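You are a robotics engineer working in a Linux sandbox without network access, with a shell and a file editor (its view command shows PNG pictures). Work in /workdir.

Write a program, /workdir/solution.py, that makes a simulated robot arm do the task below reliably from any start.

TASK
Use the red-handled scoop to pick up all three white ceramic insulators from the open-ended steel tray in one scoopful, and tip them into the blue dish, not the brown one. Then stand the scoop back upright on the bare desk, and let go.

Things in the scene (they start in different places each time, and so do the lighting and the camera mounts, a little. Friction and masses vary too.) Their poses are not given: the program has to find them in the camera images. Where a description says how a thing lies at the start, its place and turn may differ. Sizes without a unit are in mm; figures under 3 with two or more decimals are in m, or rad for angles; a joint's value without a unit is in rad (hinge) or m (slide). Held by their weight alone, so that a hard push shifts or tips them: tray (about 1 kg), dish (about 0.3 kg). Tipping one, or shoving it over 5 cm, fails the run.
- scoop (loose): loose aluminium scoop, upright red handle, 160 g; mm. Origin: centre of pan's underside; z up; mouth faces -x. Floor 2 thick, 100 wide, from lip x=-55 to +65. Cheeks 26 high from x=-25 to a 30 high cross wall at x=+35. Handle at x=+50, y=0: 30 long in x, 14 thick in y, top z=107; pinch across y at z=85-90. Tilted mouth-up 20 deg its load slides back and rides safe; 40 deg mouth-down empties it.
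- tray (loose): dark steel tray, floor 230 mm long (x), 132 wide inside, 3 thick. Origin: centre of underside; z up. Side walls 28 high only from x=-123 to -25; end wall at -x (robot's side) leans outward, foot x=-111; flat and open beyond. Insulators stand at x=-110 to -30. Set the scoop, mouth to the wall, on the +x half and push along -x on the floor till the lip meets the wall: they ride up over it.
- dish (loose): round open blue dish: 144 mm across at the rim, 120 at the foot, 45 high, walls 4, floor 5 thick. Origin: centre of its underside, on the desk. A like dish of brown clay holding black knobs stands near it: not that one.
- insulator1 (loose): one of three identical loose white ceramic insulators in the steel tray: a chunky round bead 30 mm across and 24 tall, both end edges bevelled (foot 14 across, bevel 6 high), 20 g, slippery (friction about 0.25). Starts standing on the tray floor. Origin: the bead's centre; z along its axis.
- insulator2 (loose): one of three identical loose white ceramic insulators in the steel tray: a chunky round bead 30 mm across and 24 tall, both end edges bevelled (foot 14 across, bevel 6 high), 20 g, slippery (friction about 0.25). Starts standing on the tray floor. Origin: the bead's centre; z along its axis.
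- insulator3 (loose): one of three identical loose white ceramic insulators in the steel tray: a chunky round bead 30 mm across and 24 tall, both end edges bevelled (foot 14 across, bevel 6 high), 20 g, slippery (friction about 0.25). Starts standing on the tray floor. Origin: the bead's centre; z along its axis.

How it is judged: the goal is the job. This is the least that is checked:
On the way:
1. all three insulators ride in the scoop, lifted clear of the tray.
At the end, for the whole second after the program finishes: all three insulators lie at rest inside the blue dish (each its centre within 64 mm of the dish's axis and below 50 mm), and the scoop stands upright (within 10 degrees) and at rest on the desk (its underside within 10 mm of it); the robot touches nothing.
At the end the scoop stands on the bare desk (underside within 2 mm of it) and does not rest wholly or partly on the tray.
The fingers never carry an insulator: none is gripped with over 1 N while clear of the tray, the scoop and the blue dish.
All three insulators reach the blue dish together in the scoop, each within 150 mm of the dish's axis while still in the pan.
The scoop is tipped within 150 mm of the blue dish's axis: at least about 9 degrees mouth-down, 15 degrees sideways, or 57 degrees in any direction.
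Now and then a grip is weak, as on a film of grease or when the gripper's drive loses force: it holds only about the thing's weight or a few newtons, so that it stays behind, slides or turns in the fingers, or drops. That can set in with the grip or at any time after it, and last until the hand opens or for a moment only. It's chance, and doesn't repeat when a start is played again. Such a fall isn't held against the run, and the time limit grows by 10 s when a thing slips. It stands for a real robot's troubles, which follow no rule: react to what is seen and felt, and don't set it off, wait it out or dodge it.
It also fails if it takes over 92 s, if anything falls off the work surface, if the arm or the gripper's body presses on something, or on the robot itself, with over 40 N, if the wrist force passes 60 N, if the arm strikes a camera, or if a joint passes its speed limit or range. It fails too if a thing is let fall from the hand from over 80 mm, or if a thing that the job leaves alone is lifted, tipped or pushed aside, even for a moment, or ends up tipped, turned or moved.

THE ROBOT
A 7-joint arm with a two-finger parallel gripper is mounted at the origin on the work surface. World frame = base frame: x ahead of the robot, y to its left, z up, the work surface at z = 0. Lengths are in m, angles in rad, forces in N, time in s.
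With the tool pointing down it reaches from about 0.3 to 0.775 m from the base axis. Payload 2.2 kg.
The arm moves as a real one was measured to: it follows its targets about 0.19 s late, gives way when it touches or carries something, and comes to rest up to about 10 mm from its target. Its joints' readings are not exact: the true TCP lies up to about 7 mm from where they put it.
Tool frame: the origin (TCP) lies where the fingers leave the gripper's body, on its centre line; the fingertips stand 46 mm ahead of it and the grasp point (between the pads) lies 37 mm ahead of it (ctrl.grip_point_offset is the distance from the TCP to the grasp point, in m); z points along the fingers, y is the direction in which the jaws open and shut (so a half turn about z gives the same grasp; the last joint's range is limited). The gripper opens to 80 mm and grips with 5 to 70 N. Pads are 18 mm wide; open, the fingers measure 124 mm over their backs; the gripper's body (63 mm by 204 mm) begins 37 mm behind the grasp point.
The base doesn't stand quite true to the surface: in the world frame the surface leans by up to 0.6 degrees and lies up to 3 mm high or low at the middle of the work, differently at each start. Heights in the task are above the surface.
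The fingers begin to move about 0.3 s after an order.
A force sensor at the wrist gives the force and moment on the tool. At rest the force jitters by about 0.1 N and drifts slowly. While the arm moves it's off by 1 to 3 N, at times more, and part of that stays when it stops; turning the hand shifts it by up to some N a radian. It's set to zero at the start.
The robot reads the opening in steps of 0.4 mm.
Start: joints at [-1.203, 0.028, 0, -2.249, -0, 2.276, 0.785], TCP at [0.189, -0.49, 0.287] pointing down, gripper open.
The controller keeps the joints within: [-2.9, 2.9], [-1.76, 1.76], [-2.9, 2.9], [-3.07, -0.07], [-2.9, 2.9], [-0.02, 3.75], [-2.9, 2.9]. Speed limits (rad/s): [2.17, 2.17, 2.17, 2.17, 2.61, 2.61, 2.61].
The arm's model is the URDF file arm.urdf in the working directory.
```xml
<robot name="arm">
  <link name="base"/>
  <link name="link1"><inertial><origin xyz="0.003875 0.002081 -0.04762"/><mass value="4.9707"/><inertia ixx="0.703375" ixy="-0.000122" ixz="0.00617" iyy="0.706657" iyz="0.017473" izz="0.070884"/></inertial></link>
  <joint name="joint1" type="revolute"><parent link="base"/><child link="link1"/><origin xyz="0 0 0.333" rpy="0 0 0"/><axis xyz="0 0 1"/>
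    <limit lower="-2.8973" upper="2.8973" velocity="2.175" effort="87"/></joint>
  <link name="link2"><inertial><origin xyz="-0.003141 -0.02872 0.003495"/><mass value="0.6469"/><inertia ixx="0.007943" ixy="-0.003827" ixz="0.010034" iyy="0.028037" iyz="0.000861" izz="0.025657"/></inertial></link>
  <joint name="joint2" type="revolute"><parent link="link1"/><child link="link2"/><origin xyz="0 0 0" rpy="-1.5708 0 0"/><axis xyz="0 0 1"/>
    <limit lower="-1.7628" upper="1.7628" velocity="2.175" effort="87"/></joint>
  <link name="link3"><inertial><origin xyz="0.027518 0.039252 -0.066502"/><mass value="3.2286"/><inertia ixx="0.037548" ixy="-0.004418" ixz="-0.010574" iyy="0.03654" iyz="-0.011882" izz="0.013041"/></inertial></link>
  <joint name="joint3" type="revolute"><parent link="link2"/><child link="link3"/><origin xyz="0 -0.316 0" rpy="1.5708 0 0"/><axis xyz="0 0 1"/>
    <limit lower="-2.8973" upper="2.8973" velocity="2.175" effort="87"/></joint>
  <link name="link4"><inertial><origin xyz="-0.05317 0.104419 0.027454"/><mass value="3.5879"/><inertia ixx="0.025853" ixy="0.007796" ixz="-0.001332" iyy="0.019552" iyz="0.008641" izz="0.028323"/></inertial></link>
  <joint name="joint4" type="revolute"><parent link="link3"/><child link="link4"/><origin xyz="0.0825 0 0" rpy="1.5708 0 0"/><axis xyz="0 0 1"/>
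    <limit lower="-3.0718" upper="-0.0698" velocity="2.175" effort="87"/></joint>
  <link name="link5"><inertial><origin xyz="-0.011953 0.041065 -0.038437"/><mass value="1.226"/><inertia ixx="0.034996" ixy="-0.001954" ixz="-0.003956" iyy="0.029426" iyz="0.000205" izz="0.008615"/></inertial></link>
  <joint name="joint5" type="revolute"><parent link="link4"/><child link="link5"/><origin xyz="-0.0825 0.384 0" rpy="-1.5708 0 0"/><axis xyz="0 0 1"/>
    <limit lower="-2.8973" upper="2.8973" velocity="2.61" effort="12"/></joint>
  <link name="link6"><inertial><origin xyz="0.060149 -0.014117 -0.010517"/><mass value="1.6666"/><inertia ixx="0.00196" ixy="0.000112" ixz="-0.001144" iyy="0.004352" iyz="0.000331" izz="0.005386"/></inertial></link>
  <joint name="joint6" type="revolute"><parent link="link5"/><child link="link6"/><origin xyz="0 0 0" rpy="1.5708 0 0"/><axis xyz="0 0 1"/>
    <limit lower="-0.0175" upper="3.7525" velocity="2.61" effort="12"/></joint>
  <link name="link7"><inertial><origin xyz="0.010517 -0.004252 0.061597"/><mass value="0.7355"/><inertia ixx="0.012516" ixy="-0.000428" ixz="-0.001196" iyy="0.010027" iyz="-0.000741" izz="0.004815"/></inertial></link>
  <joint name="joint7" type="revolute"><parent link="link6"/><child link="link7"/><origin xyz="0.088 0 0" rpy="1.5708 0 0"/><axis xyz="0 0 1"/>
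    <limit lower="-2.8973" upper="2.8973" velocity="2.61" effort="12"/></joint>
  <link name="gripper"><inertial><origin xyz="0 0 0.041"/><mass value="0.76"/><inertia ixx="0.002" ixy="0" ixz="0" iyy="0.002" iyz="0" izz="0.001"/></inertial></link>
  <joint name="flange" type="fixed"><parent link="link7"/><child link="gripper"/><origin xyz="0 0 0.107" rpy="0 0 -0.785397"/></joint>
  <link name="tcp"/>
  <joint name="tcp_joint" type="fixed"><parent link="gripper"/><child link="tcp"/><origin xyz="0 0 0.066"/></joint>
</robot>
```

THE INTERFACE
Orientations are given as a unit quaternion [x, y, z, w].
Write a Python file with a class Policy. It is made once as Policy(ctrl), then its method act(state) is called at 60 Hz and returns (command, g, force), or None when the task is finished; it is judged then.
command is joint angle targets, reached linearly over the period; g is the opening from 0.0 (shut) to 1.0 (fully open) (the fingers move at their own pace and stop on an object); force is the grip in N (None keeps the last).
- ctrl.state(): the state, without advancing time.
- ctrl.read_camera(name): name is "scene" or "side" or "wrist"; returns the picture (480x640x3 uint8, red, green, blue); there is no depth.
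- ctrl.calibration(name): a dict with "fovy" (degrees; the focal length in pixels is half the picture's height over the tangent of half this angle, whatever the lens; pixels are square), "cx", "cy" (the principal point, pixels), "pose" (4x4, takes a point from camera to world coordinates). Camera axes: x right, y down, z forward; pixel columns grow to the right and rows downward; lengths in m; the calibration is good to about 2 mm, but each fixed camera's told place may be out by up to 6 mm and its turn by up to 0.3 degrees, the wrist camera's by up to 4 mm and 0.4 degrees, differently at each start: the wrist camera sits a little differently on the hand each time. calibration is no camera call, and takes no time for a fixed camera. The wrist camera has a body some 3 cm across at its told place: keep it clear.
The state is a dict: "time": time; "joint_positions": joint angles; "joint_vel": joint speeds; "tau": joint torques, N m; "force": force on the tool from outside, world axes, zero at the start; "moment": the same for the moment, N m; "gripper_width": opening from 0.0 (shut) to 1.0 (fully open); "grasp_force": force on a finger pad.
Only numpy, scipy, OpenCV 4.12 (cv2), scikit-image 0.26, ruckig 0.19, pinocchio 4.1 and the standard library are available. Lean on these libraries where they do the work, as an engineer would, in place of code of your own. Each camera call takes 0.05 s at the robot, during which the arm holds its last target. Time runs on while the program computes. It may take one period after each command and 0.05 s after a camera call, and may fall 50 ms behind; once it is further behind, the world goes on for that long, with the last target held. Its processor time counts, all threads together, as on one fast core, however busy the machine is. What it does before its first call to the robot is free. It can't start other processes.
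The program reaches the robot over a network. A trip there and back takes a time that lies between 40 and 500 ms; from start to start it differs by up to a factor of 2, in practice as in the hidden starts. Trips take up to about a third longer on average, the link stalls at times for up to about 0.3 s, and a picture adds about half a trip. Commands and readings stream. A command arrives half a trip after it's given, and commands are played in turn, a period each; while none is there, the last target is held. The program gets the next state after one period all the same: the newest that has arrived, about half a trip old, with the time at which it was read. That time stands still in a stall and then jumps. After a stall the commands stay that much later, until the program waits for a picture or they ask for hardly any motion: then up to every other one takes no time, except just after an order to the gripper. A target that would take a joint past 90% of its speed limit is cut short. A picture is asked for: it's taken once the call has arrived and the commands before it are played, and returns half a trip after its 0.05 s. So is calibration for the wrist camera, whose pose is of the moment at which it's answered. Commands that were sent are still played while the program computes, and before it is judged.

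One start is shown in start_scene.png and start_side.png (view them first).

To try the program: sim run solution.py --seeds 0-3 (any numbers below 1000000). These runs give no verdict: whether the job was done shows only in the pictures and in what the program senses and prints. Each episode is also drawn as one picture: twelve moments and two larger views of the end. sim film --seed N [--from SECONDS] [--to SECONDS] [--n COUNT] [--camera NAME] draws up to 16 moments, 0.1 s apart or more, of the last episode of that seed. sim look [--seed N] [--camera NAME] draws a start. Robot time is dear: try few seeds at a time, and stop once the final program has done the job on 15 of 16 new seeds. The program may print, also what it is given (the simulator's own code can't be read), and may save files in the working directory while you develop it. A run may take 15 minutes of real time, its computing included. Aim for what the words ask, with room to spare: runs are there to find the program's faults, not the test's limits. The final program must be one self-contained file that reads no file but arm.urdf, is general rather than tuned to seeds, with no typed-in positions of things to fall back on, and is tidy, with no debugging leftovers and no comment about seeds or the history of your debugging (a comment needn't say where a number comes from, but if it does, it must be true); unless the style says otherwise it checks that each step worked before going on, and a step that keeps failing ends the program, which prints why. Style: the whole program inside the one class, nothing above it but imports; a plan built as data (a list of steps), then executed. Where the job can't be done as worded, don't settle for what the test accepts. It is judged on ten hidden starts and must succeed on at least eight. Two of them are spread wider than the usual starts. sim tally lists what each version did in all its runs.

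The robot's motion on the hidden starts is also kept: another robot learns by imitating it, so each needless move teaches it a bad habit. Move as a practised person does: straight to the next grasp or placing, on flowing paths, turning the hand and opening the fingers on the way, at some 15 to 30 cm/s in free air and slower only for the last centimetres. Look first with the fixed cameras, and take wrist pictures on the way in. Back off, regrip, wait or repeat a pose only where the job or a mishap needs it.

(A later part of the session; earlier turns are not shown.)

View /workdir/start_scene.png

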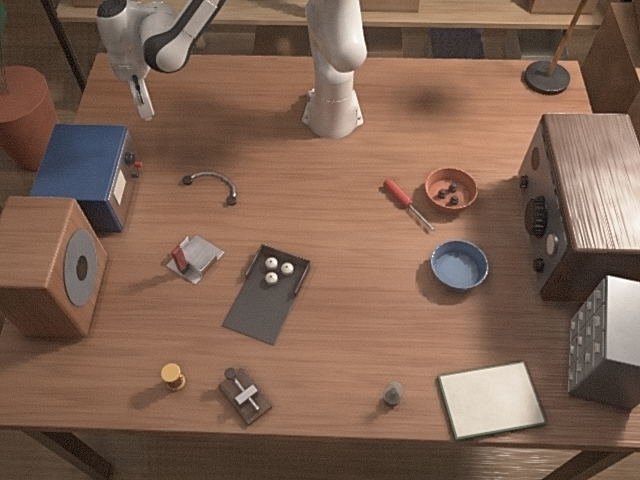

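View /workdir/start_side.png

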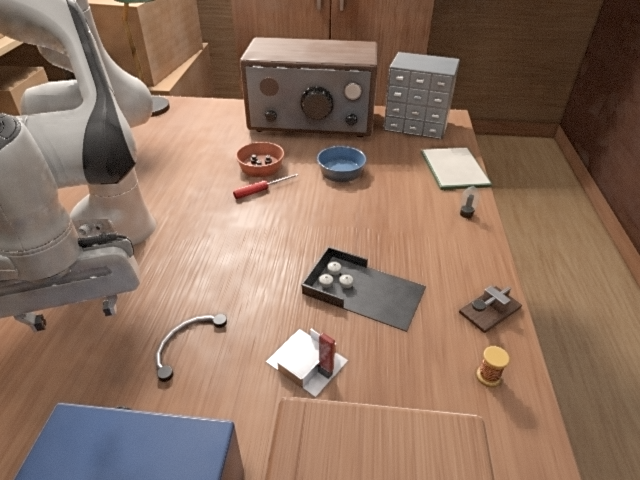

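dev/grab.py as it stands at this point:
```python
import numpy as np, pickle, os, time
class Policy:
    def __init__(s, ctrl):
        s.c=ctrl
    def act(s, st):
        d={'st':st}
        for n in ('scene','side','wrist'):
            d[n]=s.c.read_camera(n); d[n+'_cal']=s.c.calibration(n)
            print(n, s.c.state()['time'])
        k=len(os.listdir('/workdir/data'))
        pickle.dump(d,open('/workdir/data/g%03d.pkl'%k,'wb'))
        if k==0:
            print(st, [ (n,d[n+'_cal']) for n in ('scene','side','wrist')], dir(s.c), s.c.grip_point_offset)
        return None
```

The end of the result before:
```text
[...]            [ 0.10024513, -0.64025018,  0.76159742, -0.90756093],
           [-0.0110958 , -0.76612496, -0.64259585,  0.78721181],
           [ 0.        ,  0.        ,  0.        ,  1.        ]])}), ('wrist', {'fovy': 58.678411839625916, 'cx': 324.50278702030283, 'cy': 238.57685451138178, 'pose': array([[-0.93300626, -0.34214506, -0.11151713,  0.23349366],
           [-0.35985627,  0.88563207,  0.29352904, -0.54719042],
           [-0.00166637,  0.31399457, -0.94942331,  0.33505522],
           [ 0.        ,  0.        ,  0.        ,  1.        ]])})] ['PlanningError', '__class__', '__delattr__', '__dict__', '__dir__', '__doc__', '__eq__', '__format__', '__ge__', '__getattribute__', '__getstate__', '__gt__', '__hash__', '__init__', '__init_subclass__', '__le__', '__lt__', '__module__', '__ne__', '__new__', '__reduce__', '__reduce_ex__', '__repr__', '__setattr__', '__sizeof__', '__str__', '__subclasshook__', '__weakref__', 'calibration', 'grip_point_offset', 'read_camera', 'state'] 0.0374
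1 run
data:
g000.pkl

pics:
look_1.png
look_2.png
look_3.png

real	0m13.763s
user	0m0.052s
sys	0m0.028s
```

```bash
cd /workdir; time sim run dev/grab.py --seeds 1-23 | grep -E "seed|wrist |run"; ls data | wc -l
```

```text
seed 1: ran (2.18 s)
    wrist 0.8083
seed 2: ran (2.33 s)
    wrist 0.95
seed 3: ran (2.13 s)
    wrist 0.7667
seed 4: ran (2.63 s)
    wrist 1.2167
seed 5: ran (2.21 s)
    wrist 0.8417
seed 6: ran (2.21 s)
    wrist 0.8417
seed 7: ran (2.55 s)
    wrist 1.1583
seed 8: ran (2.58 s)
    wrist 1.1833
seed 9: ran (2.29 s)
    wrist 0.9167
seed 10: ran (2.51 s)
    wrist 1.125
seed 11: ran (2.18 s)
    wrist 0.8083
seed 12: ran (2.29 s)
    wrist 0.9167
seed 13: ran (2.18 s)
    wrist 0.8167
seed 14: ran (2.28 s, 0.07 s of it while the program computed)
    wrist 0.8417
seed 15: ran (2.09 s)
    wrist 0.7333
seed 16: ran (2.15 s)
    wrist 0.7833
seed 17: ran (2.34 s)
    wrist 0.9667
seed 18: ran (2.44 s)
    wrist 1.0583
seed 19: ran (2.07 s)
    wrist 0.725
seed 20: ran (2.25 s)
    wrist 0.875
seed 21: ran (2.21 s)
    wrist 0.8417
seed 22: ran (2.38 s)
    wrist 1.0
seed 23: ran (2.61 s)
    wrist 1.2083
23 run
24

real	1m11.798s
user	0m0.095s
sys	0m0.005s
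```

```bash
cd /workdir; cat > dev/mont.py <<'E'
import pickle,cv2,numpy as np,glob
D=[pickle.load(open(f,'rb')) for f in sorted(glob.glob('data/g*.pkl'))]
def ortho(d,n,z=0,res=0.002):
    c=d[n+'_cal'];f=240/np.tan(np.radians(c['fovy'])/2);K=np.array([[f,0,c['cx']],[0,f,c['cy']],[0,0,1]])
    T=np.linalg.inv(c['pose']);P=K@T[:3]
    A=np.array([[0,res,0.15],[res,0,-0.55],[0,0,z],[0,0,1]])
    return cv2.warpPerspective(d[n],P@A,(int(1.1/res),int(0.75/res)),flags=cv2.WARP_INVERSE_MAP|cv2.INTER_LINEAR)
for k in range(2):
    ims=[ortho(d,'scene') for d in D[k*12:k*12+12]]
    cv2.imwrite('pics/m%d.png'%k,np.vstack([np.hstack(ims[i*3:i*3+3]) for i in range(4)])[:,:,::-1])
ims=[d['side'] for d in D[4:13]]
cv2.imwrite('pics/m2.png',np.vstack([np.hstack(ims[i*3:i*3+3]) for i in range(3)])[:,:,::-1])
cv2.imwrite('pics/m3.png',D[0]['wrist'][:,:,::-1])
E
python dev/mont.py
```

View /workdir/pics/m0.png

View /workdir/pics/m1.png

View /workdir/pics/m2.png

View /workdir/pics/m3.png

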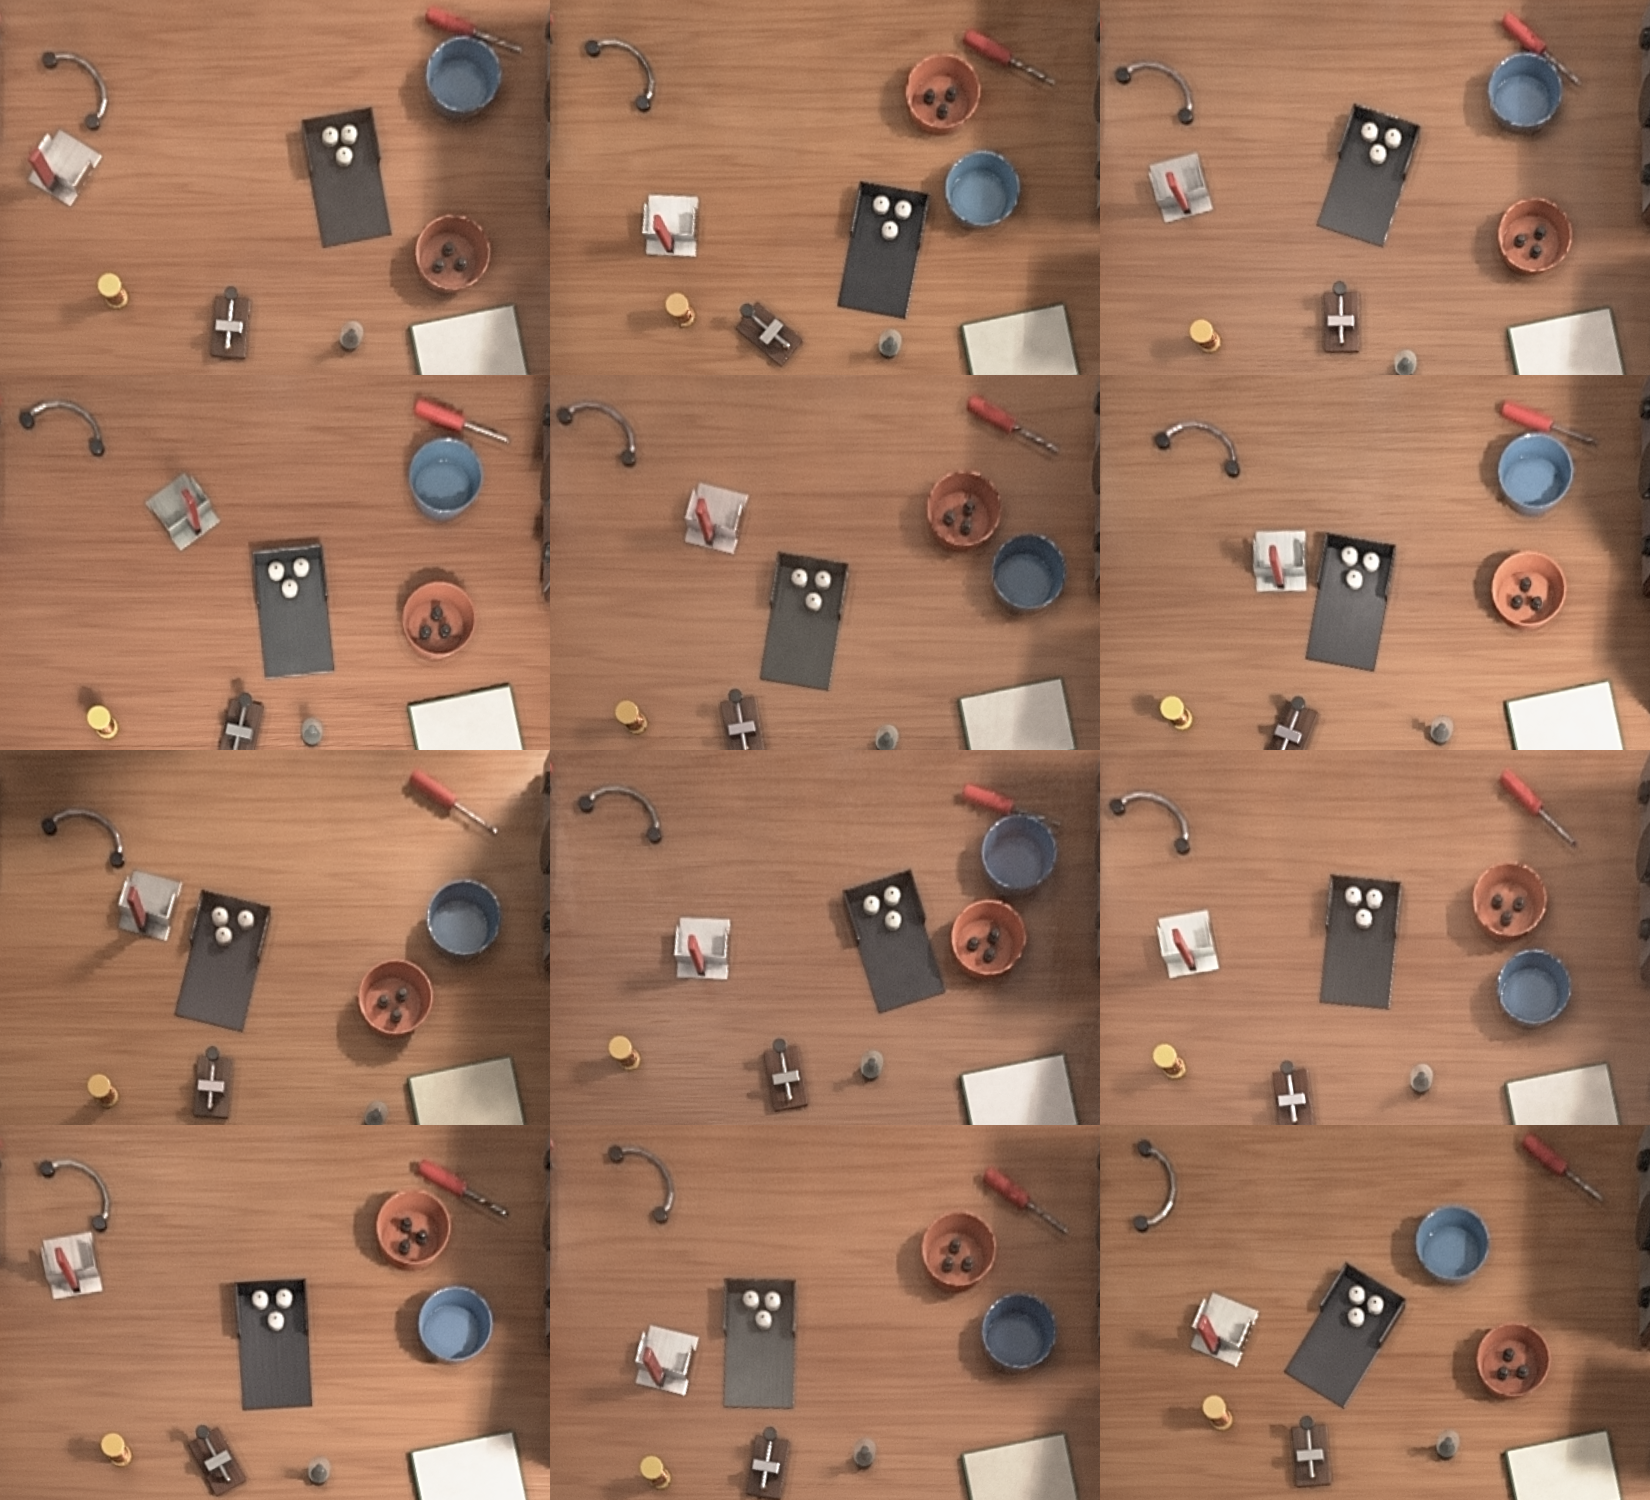

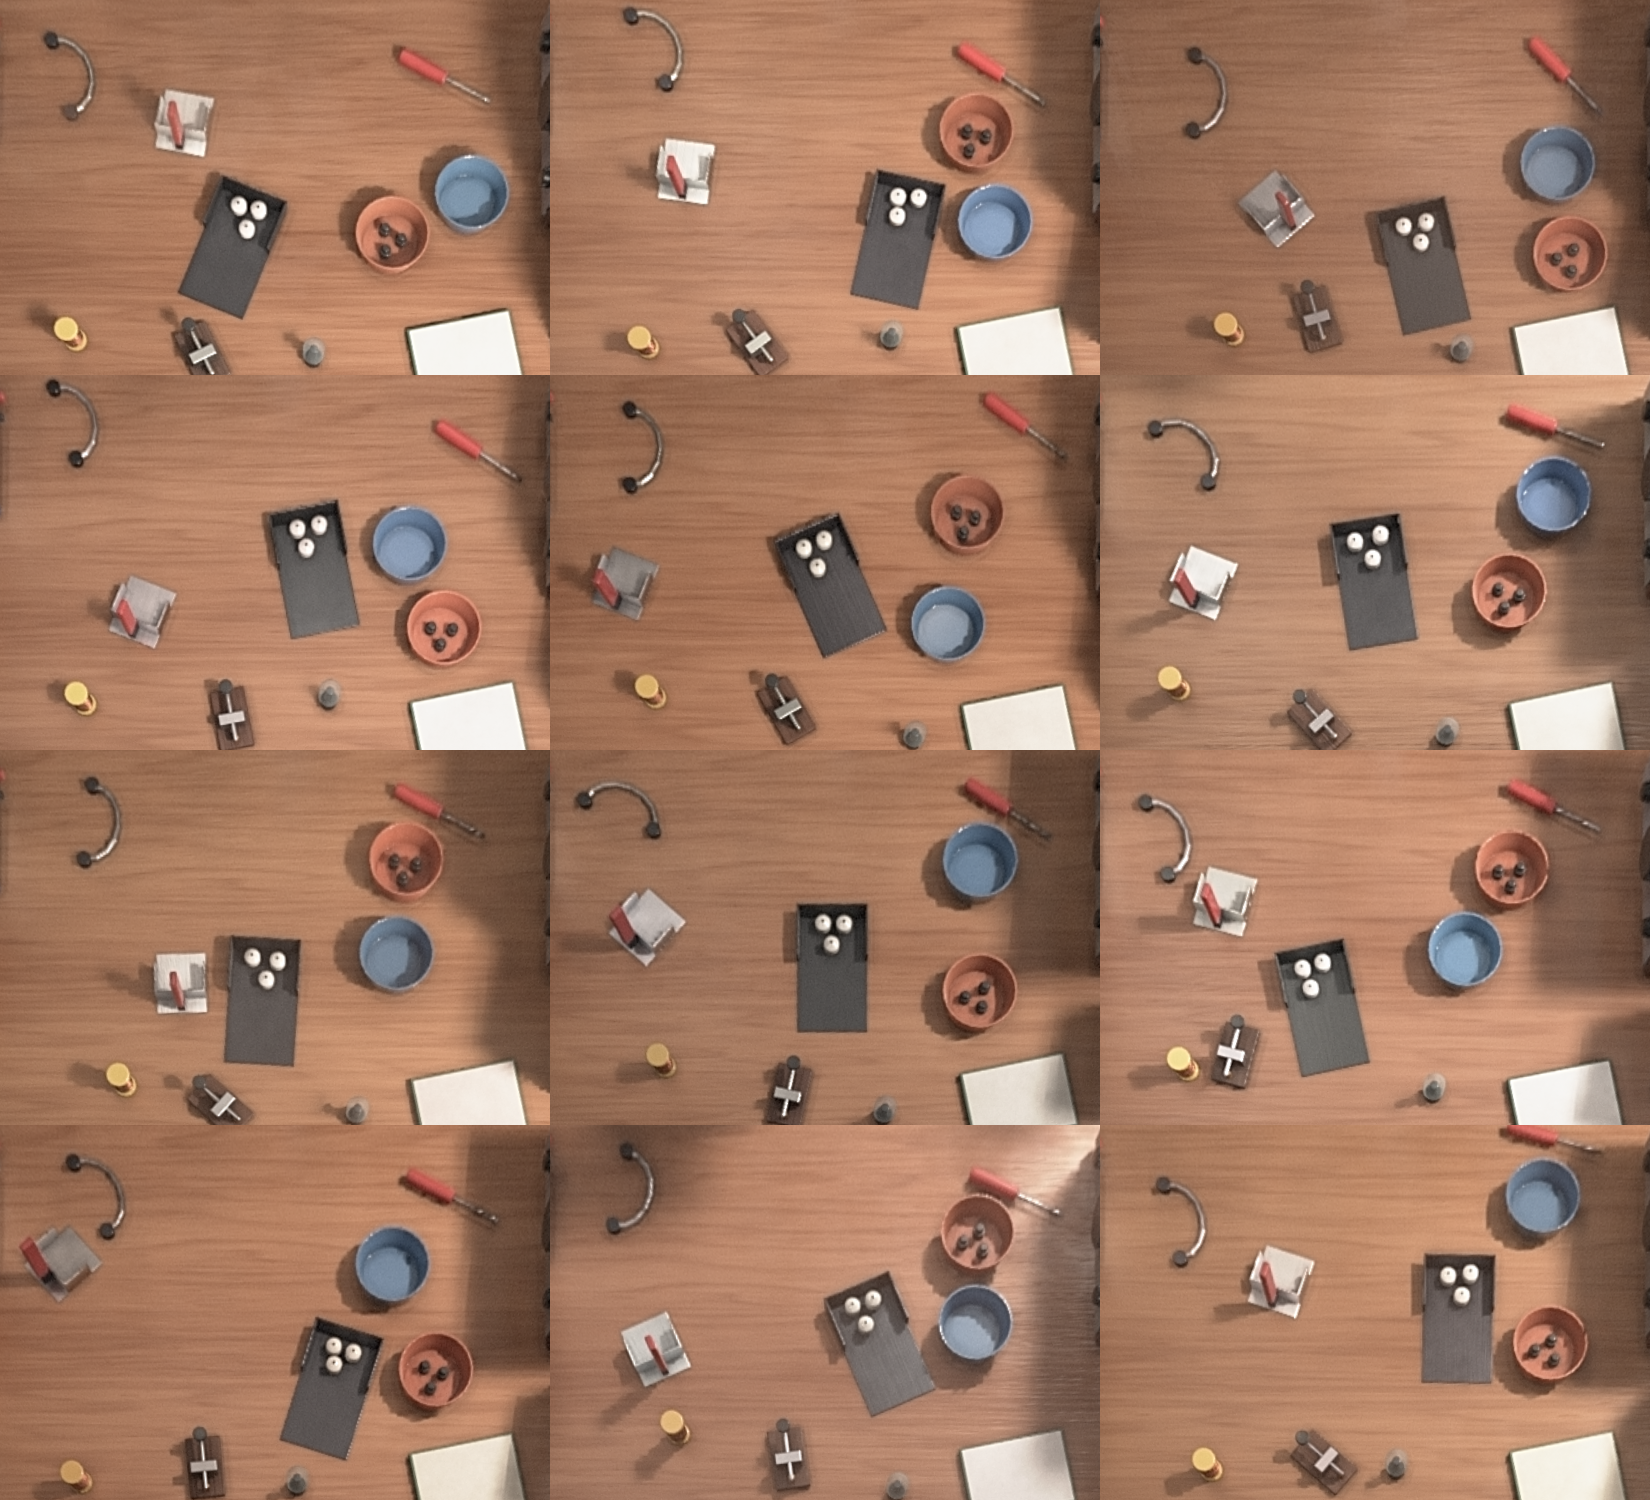

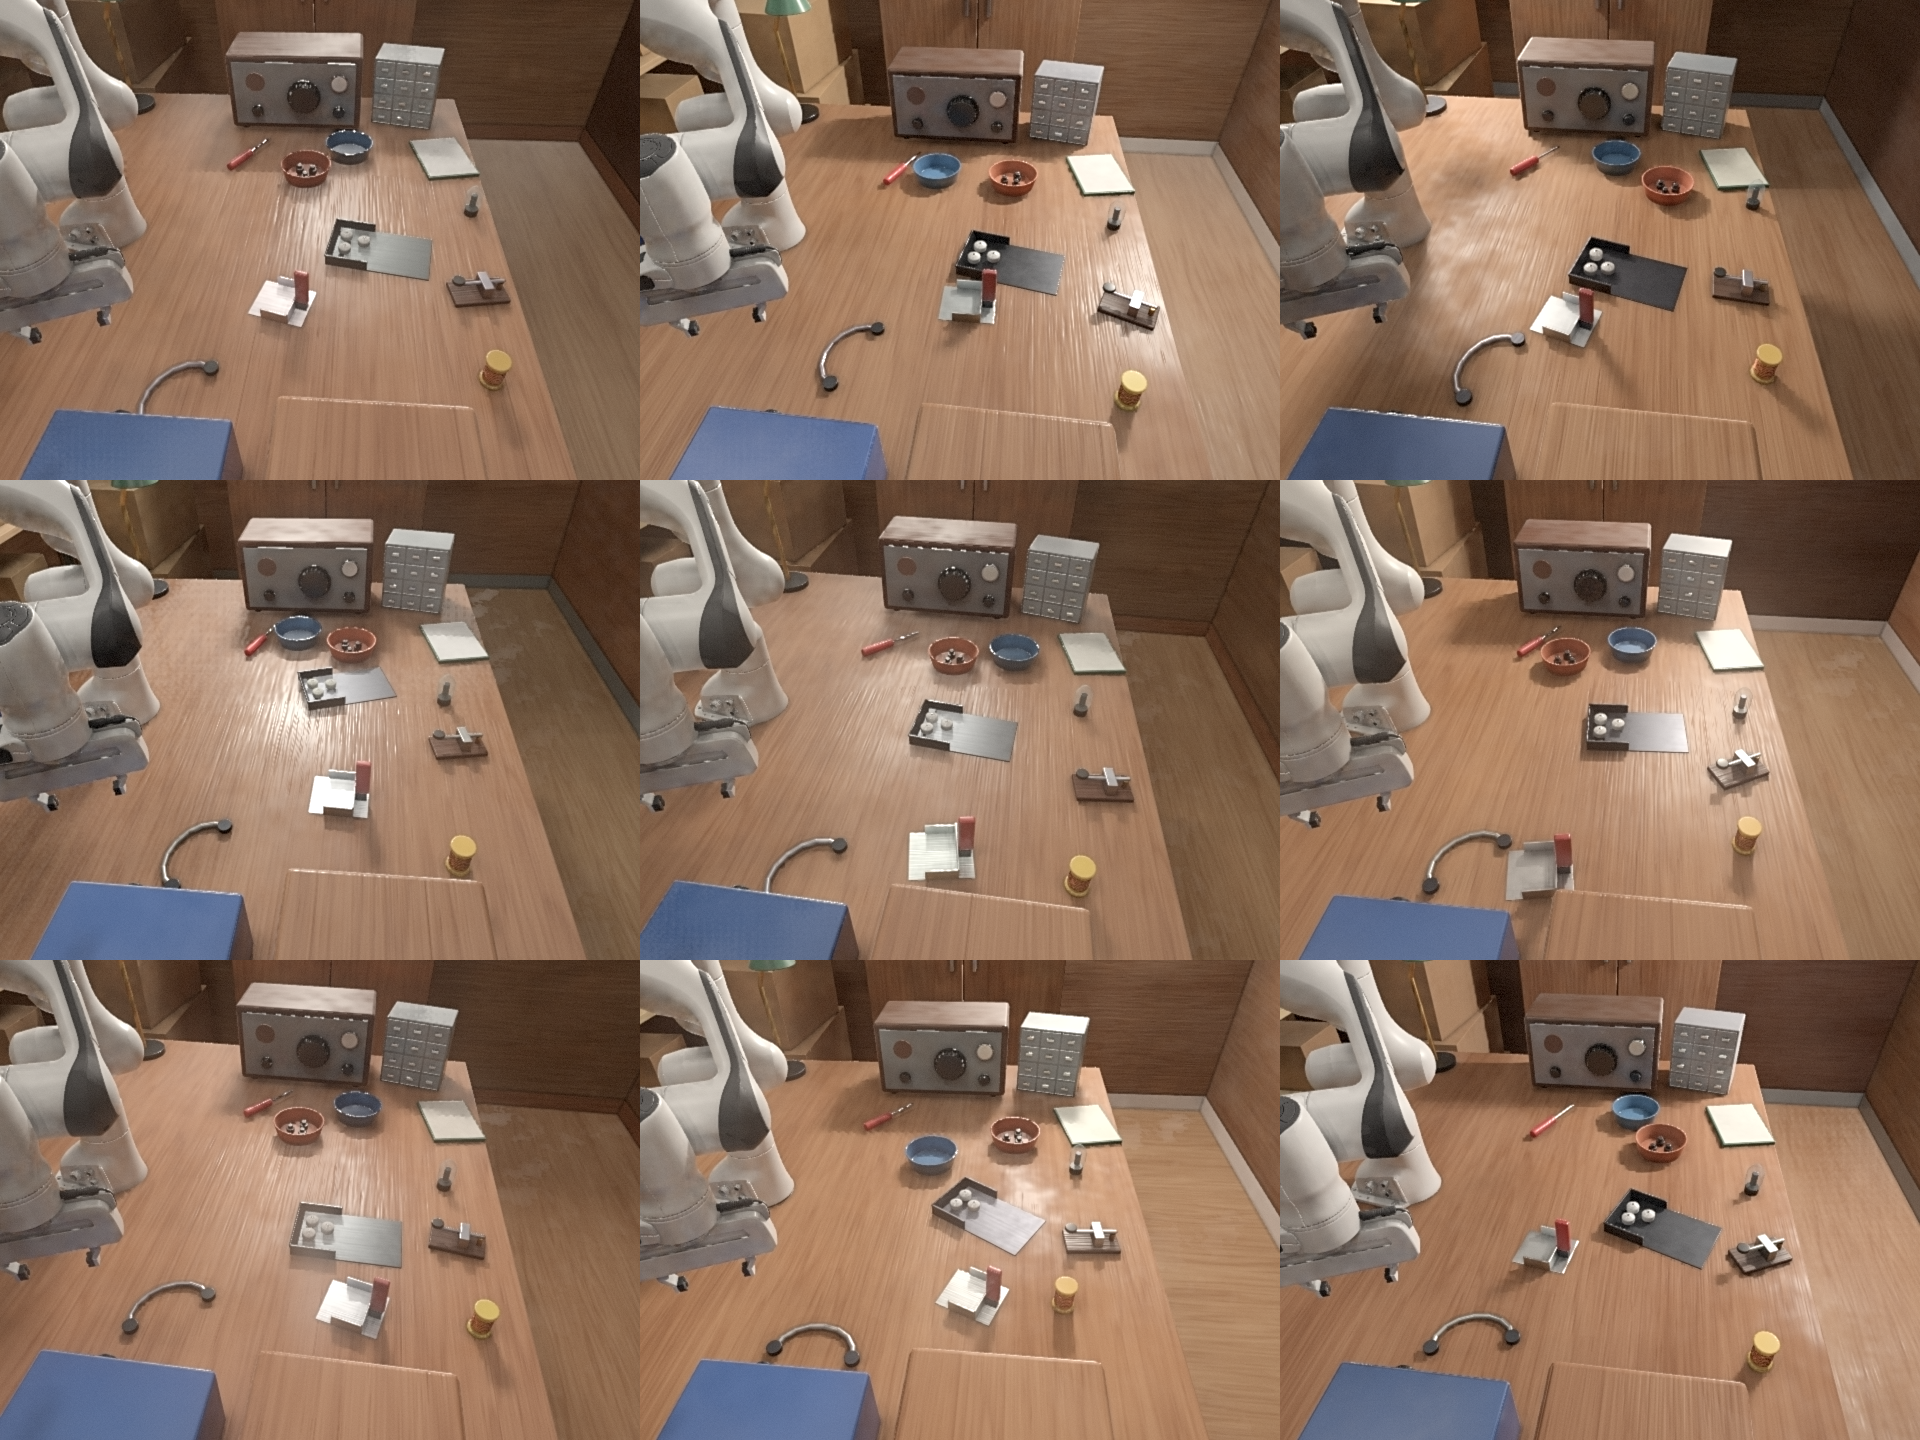

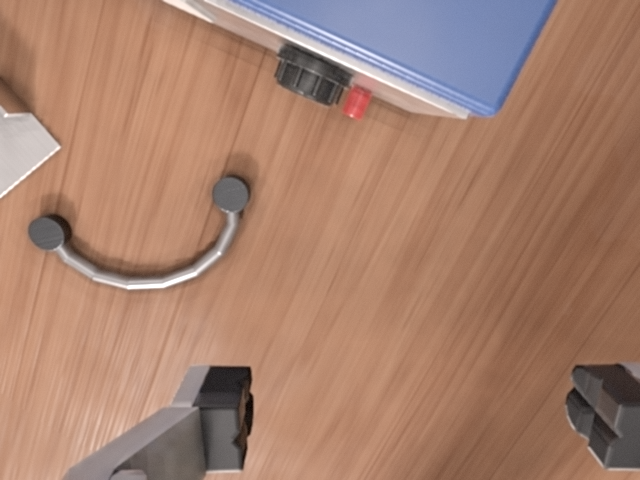

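```bash
cd /workdir; cat > dev/a.py <<'E'
import pickle,cv2,numpy as np,glob,pinocchio as pin
np.set_printoptions(precision=4,suppress=True)
D=[pickle.load(open(f,'rb')) for f in sorted(glob.glob('data/g*.pkl'))]
m=pin.buildModelFromUrdf('arm.urdf');da=m.createData();fid=m.getFrameId('tcp')
for d in D[:8]:
    pin.framesForwardKinematics(m,da,d['st']['joint_positions']);T=da.oMf[fid].homogeneous
    X=np.linalg.inv(T)@d['wrist_cal']['pose']
    if d is D[0]: print(T,X)
    print(X[:3,3],pin.log3(X[:3,:3]),[(round(d[n+'_cal']['fovy'],1),round(d[n+'_cal']['cx']),round(d[n+'_cal']['cy'])) for n in ('wrist','scene','side')],d['st']['joint_positions'])
a=cv2.imread('start_side.png');b=cv2.imread('start_scene.png')
cv2.imwrite('pics/z.png',np.vstack([cv2.resize(a[240:400,250:440],None,fx=6,fy=6,interpolation=cv2.INTER_CUBIC),cv2.resize(b[220:350,150:340],None,fx=6,fy=6,interpolation=cv2.INTER_CUBIC)]))
ims=[d['wrist'] for d in D[4:13]]
cv2.imwrite('pics/m2.png',cv2.resize(np.vstack([np.hstack(ims[i*3:i*3+3]) for i in range(3)])[:,:,::-1],None,fx=.7,fy=.7))
E
python dev/a.py
```

View /workdir/pics/z.png

View /workdir/pics/m2.png

```text
[[ 0.3596 -0.9331  0.0007  0.1889]
 [-0.9331 -0.3596 -0.0018 -0.4902]
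 [ 0.002  -0.     -1.      0.2883]
 [ 0.      0.      0.      1.    ]] [[ 0.0003 -0.9488 -0.3159  0.0693]
 [ 1.      0.0008 -0.0015 -0.0211]
 [ 0.0017 -0.3159  0.9488 -0.0466]
 [ 0.      0.      0.      1.    ]]
[ 0.0693 -0.0211 -0.0466] [-0.2509 -0.2534  1.5555] [(58.7, 325, 239), (43.1, 316, 246), (53.0, 314, 233)] [-1.2031  0.0264  0.0001 -2.2482 -0.      2.2765  0.7854]
[ 0.0693 -0.0211 -0.0466] [-0.2509 -0.2535  1.5555] [(58.7, 325, 239), (43.1, 316, 246), (53.0, 314, 233)] [-1.203   0.0264  0.0001 -2.2482 -0.      2.2765  0.7854]
[ 0.0693 -0.0211 -0.0466] [-0.2509 -0.2534  1.5555] [(58.7, 325, 239), (43.1, 316, 246), (53.0, 314, 233)] [-1.203   0.0264  0.0001 -2.2482  0.      2.2765  0.7854]
[ 0.0693 -0.0211 -0.0466] [-0.2509 -0.2534  1.5555] [(58.7, 325, 239), (43.1, 316, 246), (53.0, 314, 233)] [-1.2031  0.0264  0.0001 -2.2482  0.      2.2765  0.7854]
[ 0.0693 -0.0211 -0.0466] [-0.2509 -0.2534  1.5555] [(58.7, 325, 239), (43.1, 316, 246), (53.0, 314, 233)] [-1.2031  0.0264  0.0001 -2.2482  0.      2.2765  0.7854]
[ 0.0693 -0.0211 -0.0466] [-0.2509 -0.2534  1.5555] [(58.7, 325, 239), (43.1, 316, 246), (53.0, 314, 233)] [-1.2031  0.0264  0.0001 -2.2482  0.      2.2765  0.7854]
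[ 0.0693 -0.0211 -0.0466] [-0.2509 -0.2535  1.5555] [(58.7, 325, 239), (43.1, 316, 246), (53.0, 314, 233)] [-1.2031  0.0264  0.0001 -2.2482 -0.      2.2765  0.7854]
[ 0.0693 -0.0211 -0.0466] [-0.2509 -0.2534  1.5555] [(58.7, 325, 239), (43.1, 316, 246), (53.0, 314, 233)] [-1.203   0.0264  0.0001 -2.2482  0.      2.2765  0.7854]
```

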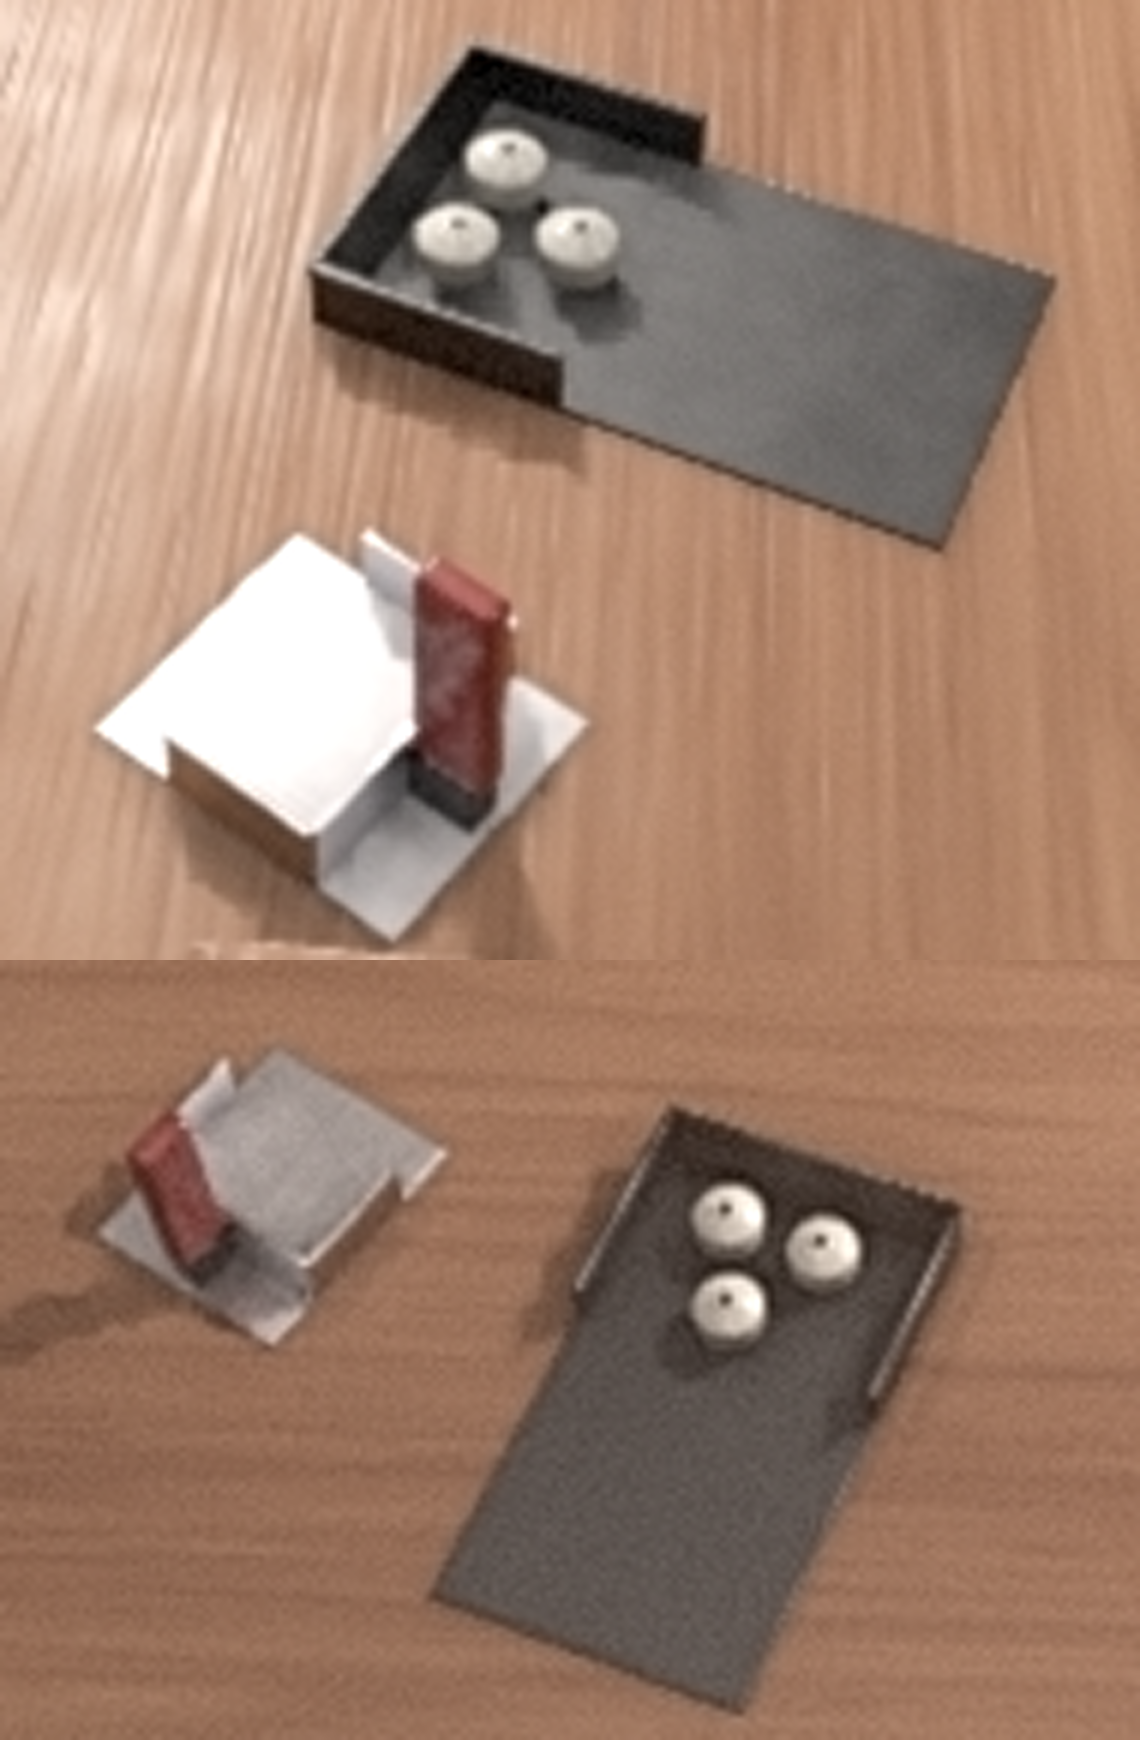

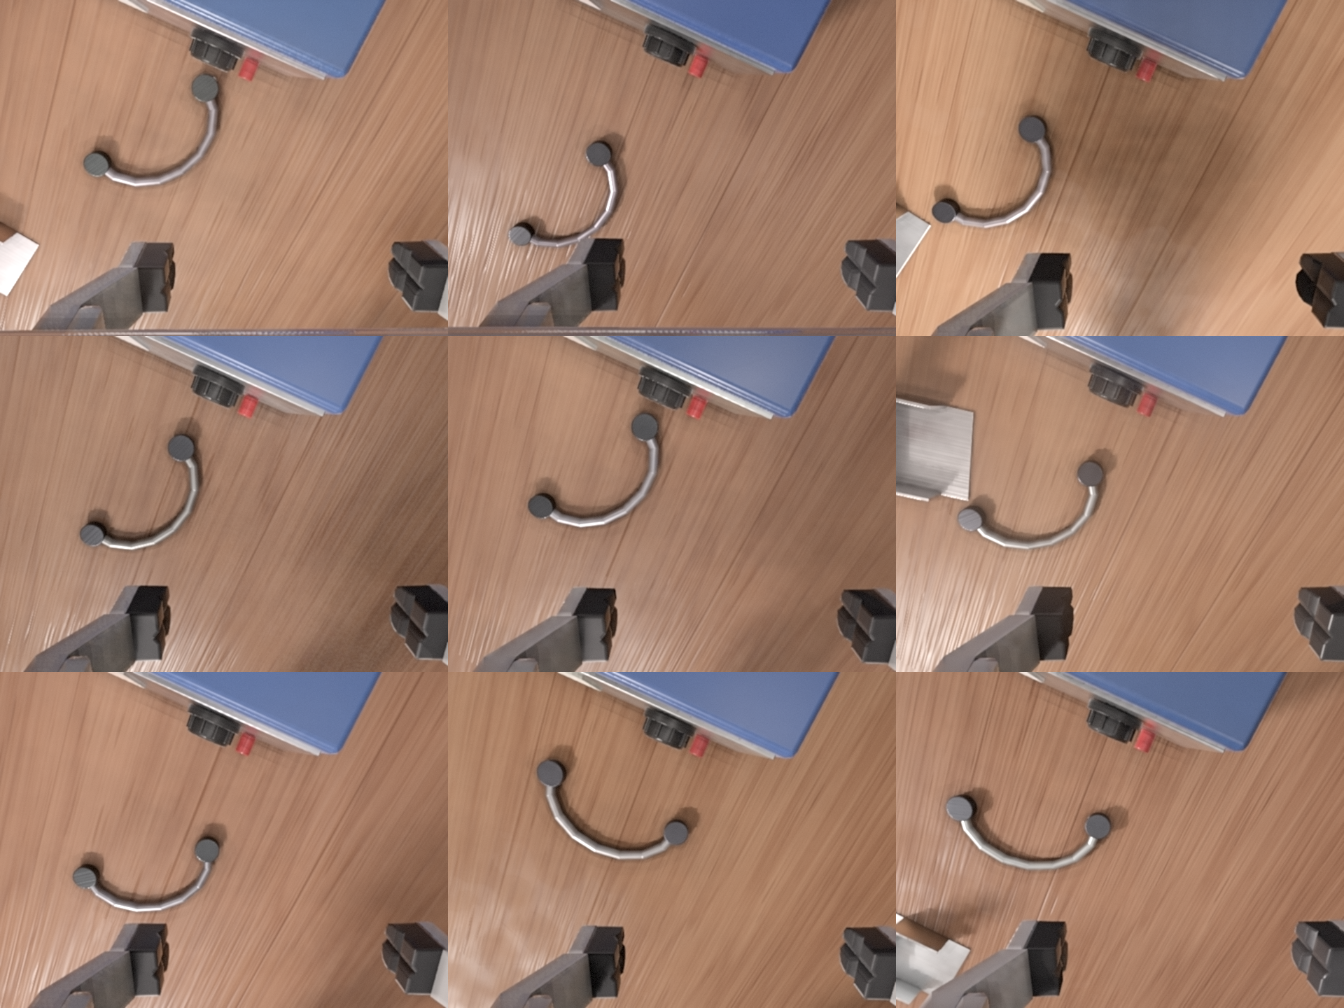

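```bash
cd /workdir; cat > dev/b.py <<'E'
import pickle,cv2,numpy as np,glob
np.set_printoptions(precision=3,suppress=True)
D=[pickle.load(open(f,'rb')) for f in sorted(glob.glob('data/g*.pkl'))]
rows=[]
for k,n in ((7,'scene'),(22,'scene'),(14,'scene'),(7,'side')):
    im=D[k][n]
    L=np.log(cv2.GaussianBlur(im.astype(np.float32),(0,0),0.7)+8)
    w=L[...,0]-L[...,2]; r=L[...,0]-2*L[...,1]+L[...,2]
    g=lambda a,lo,hi: cv2.applyColorMap(np.clip((a-lo)/(hi-lo)*255,0,255).astype(np.uint8),cv2.COLORMAP_TURBO)
    rows.append(np.hstack([im[...,::-1],g(w,-.5,1),g(r,-.2,.8)])[100:440])
    print(np.median(w[150:400,150:500]),np.median(r[150:400,150:500]))
cv2.imwrite('pics/z.png',np.vstack(rows))
d=D[0]
def ray(n,uv):
    c=d[n+'_cal'];f=240/np.tan(np.radians(c['fovy'])/2);T=c['pose']
    return T[:3,3],T[:3,:3]@[(uv[0]-c['cx'])/f,(uv[1]-c['cy'])/f,1]
def pl(n,uv,z):
    o,v=ray(n,uv);return o+v*(z-o[2])/v[2]
for uv in ((82,338),(107,258),(121,232),(541,298),(517,200)): print(uv,pl('scene',uv,0))
for z in (.1,.15,.2,.25,.3): print(z,pl('scene',(75,198),z),pl('scene',(128,125),z),pl('scene',(543,115),z))
E
python dev/b.py
```

View /workdir/pics/z.png

```text
0.49637556 0.08454633
0.4830339 0.0981164
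0.52727246 0.08078027
0.37591147 0.03273964
(82, 338) [ 0.752 -0.584  0.   ]
(107, 258) [ 0.524 -0.576  0.   ]
(121, 232) [ 0.441 -0.558  0.   ]
(541, 298) [0.574 0.555 0.   ]
(517, 200) [0.265 0.531 0.   ]
0.1 [ 0.407 -0.66   0.1  ] [ 0.145 -0.578  0.1  ] [0.029 0.606 0.1  ]
0.15 [ 0.442 -0.634  0.15 ] [ 0.191 -0.555  0.15 ] [0.08  0.582 0.15 ]
0.2 [ 0.477 -0.608  0.2  ] [ 0.236 -0.533  0.2  ] [0.13  0.558 0.2  ]
0.25 [ 0.513 -0.582  0.25 ] [ 0.282 -0.51   0.25 ] [0.18  0.535 0.25 ]
0.3 [ 0.548 -0.557  0.3  ] [ 0.327 -0.488  0.3  ] [0.23  0.511 0.3  ]
```

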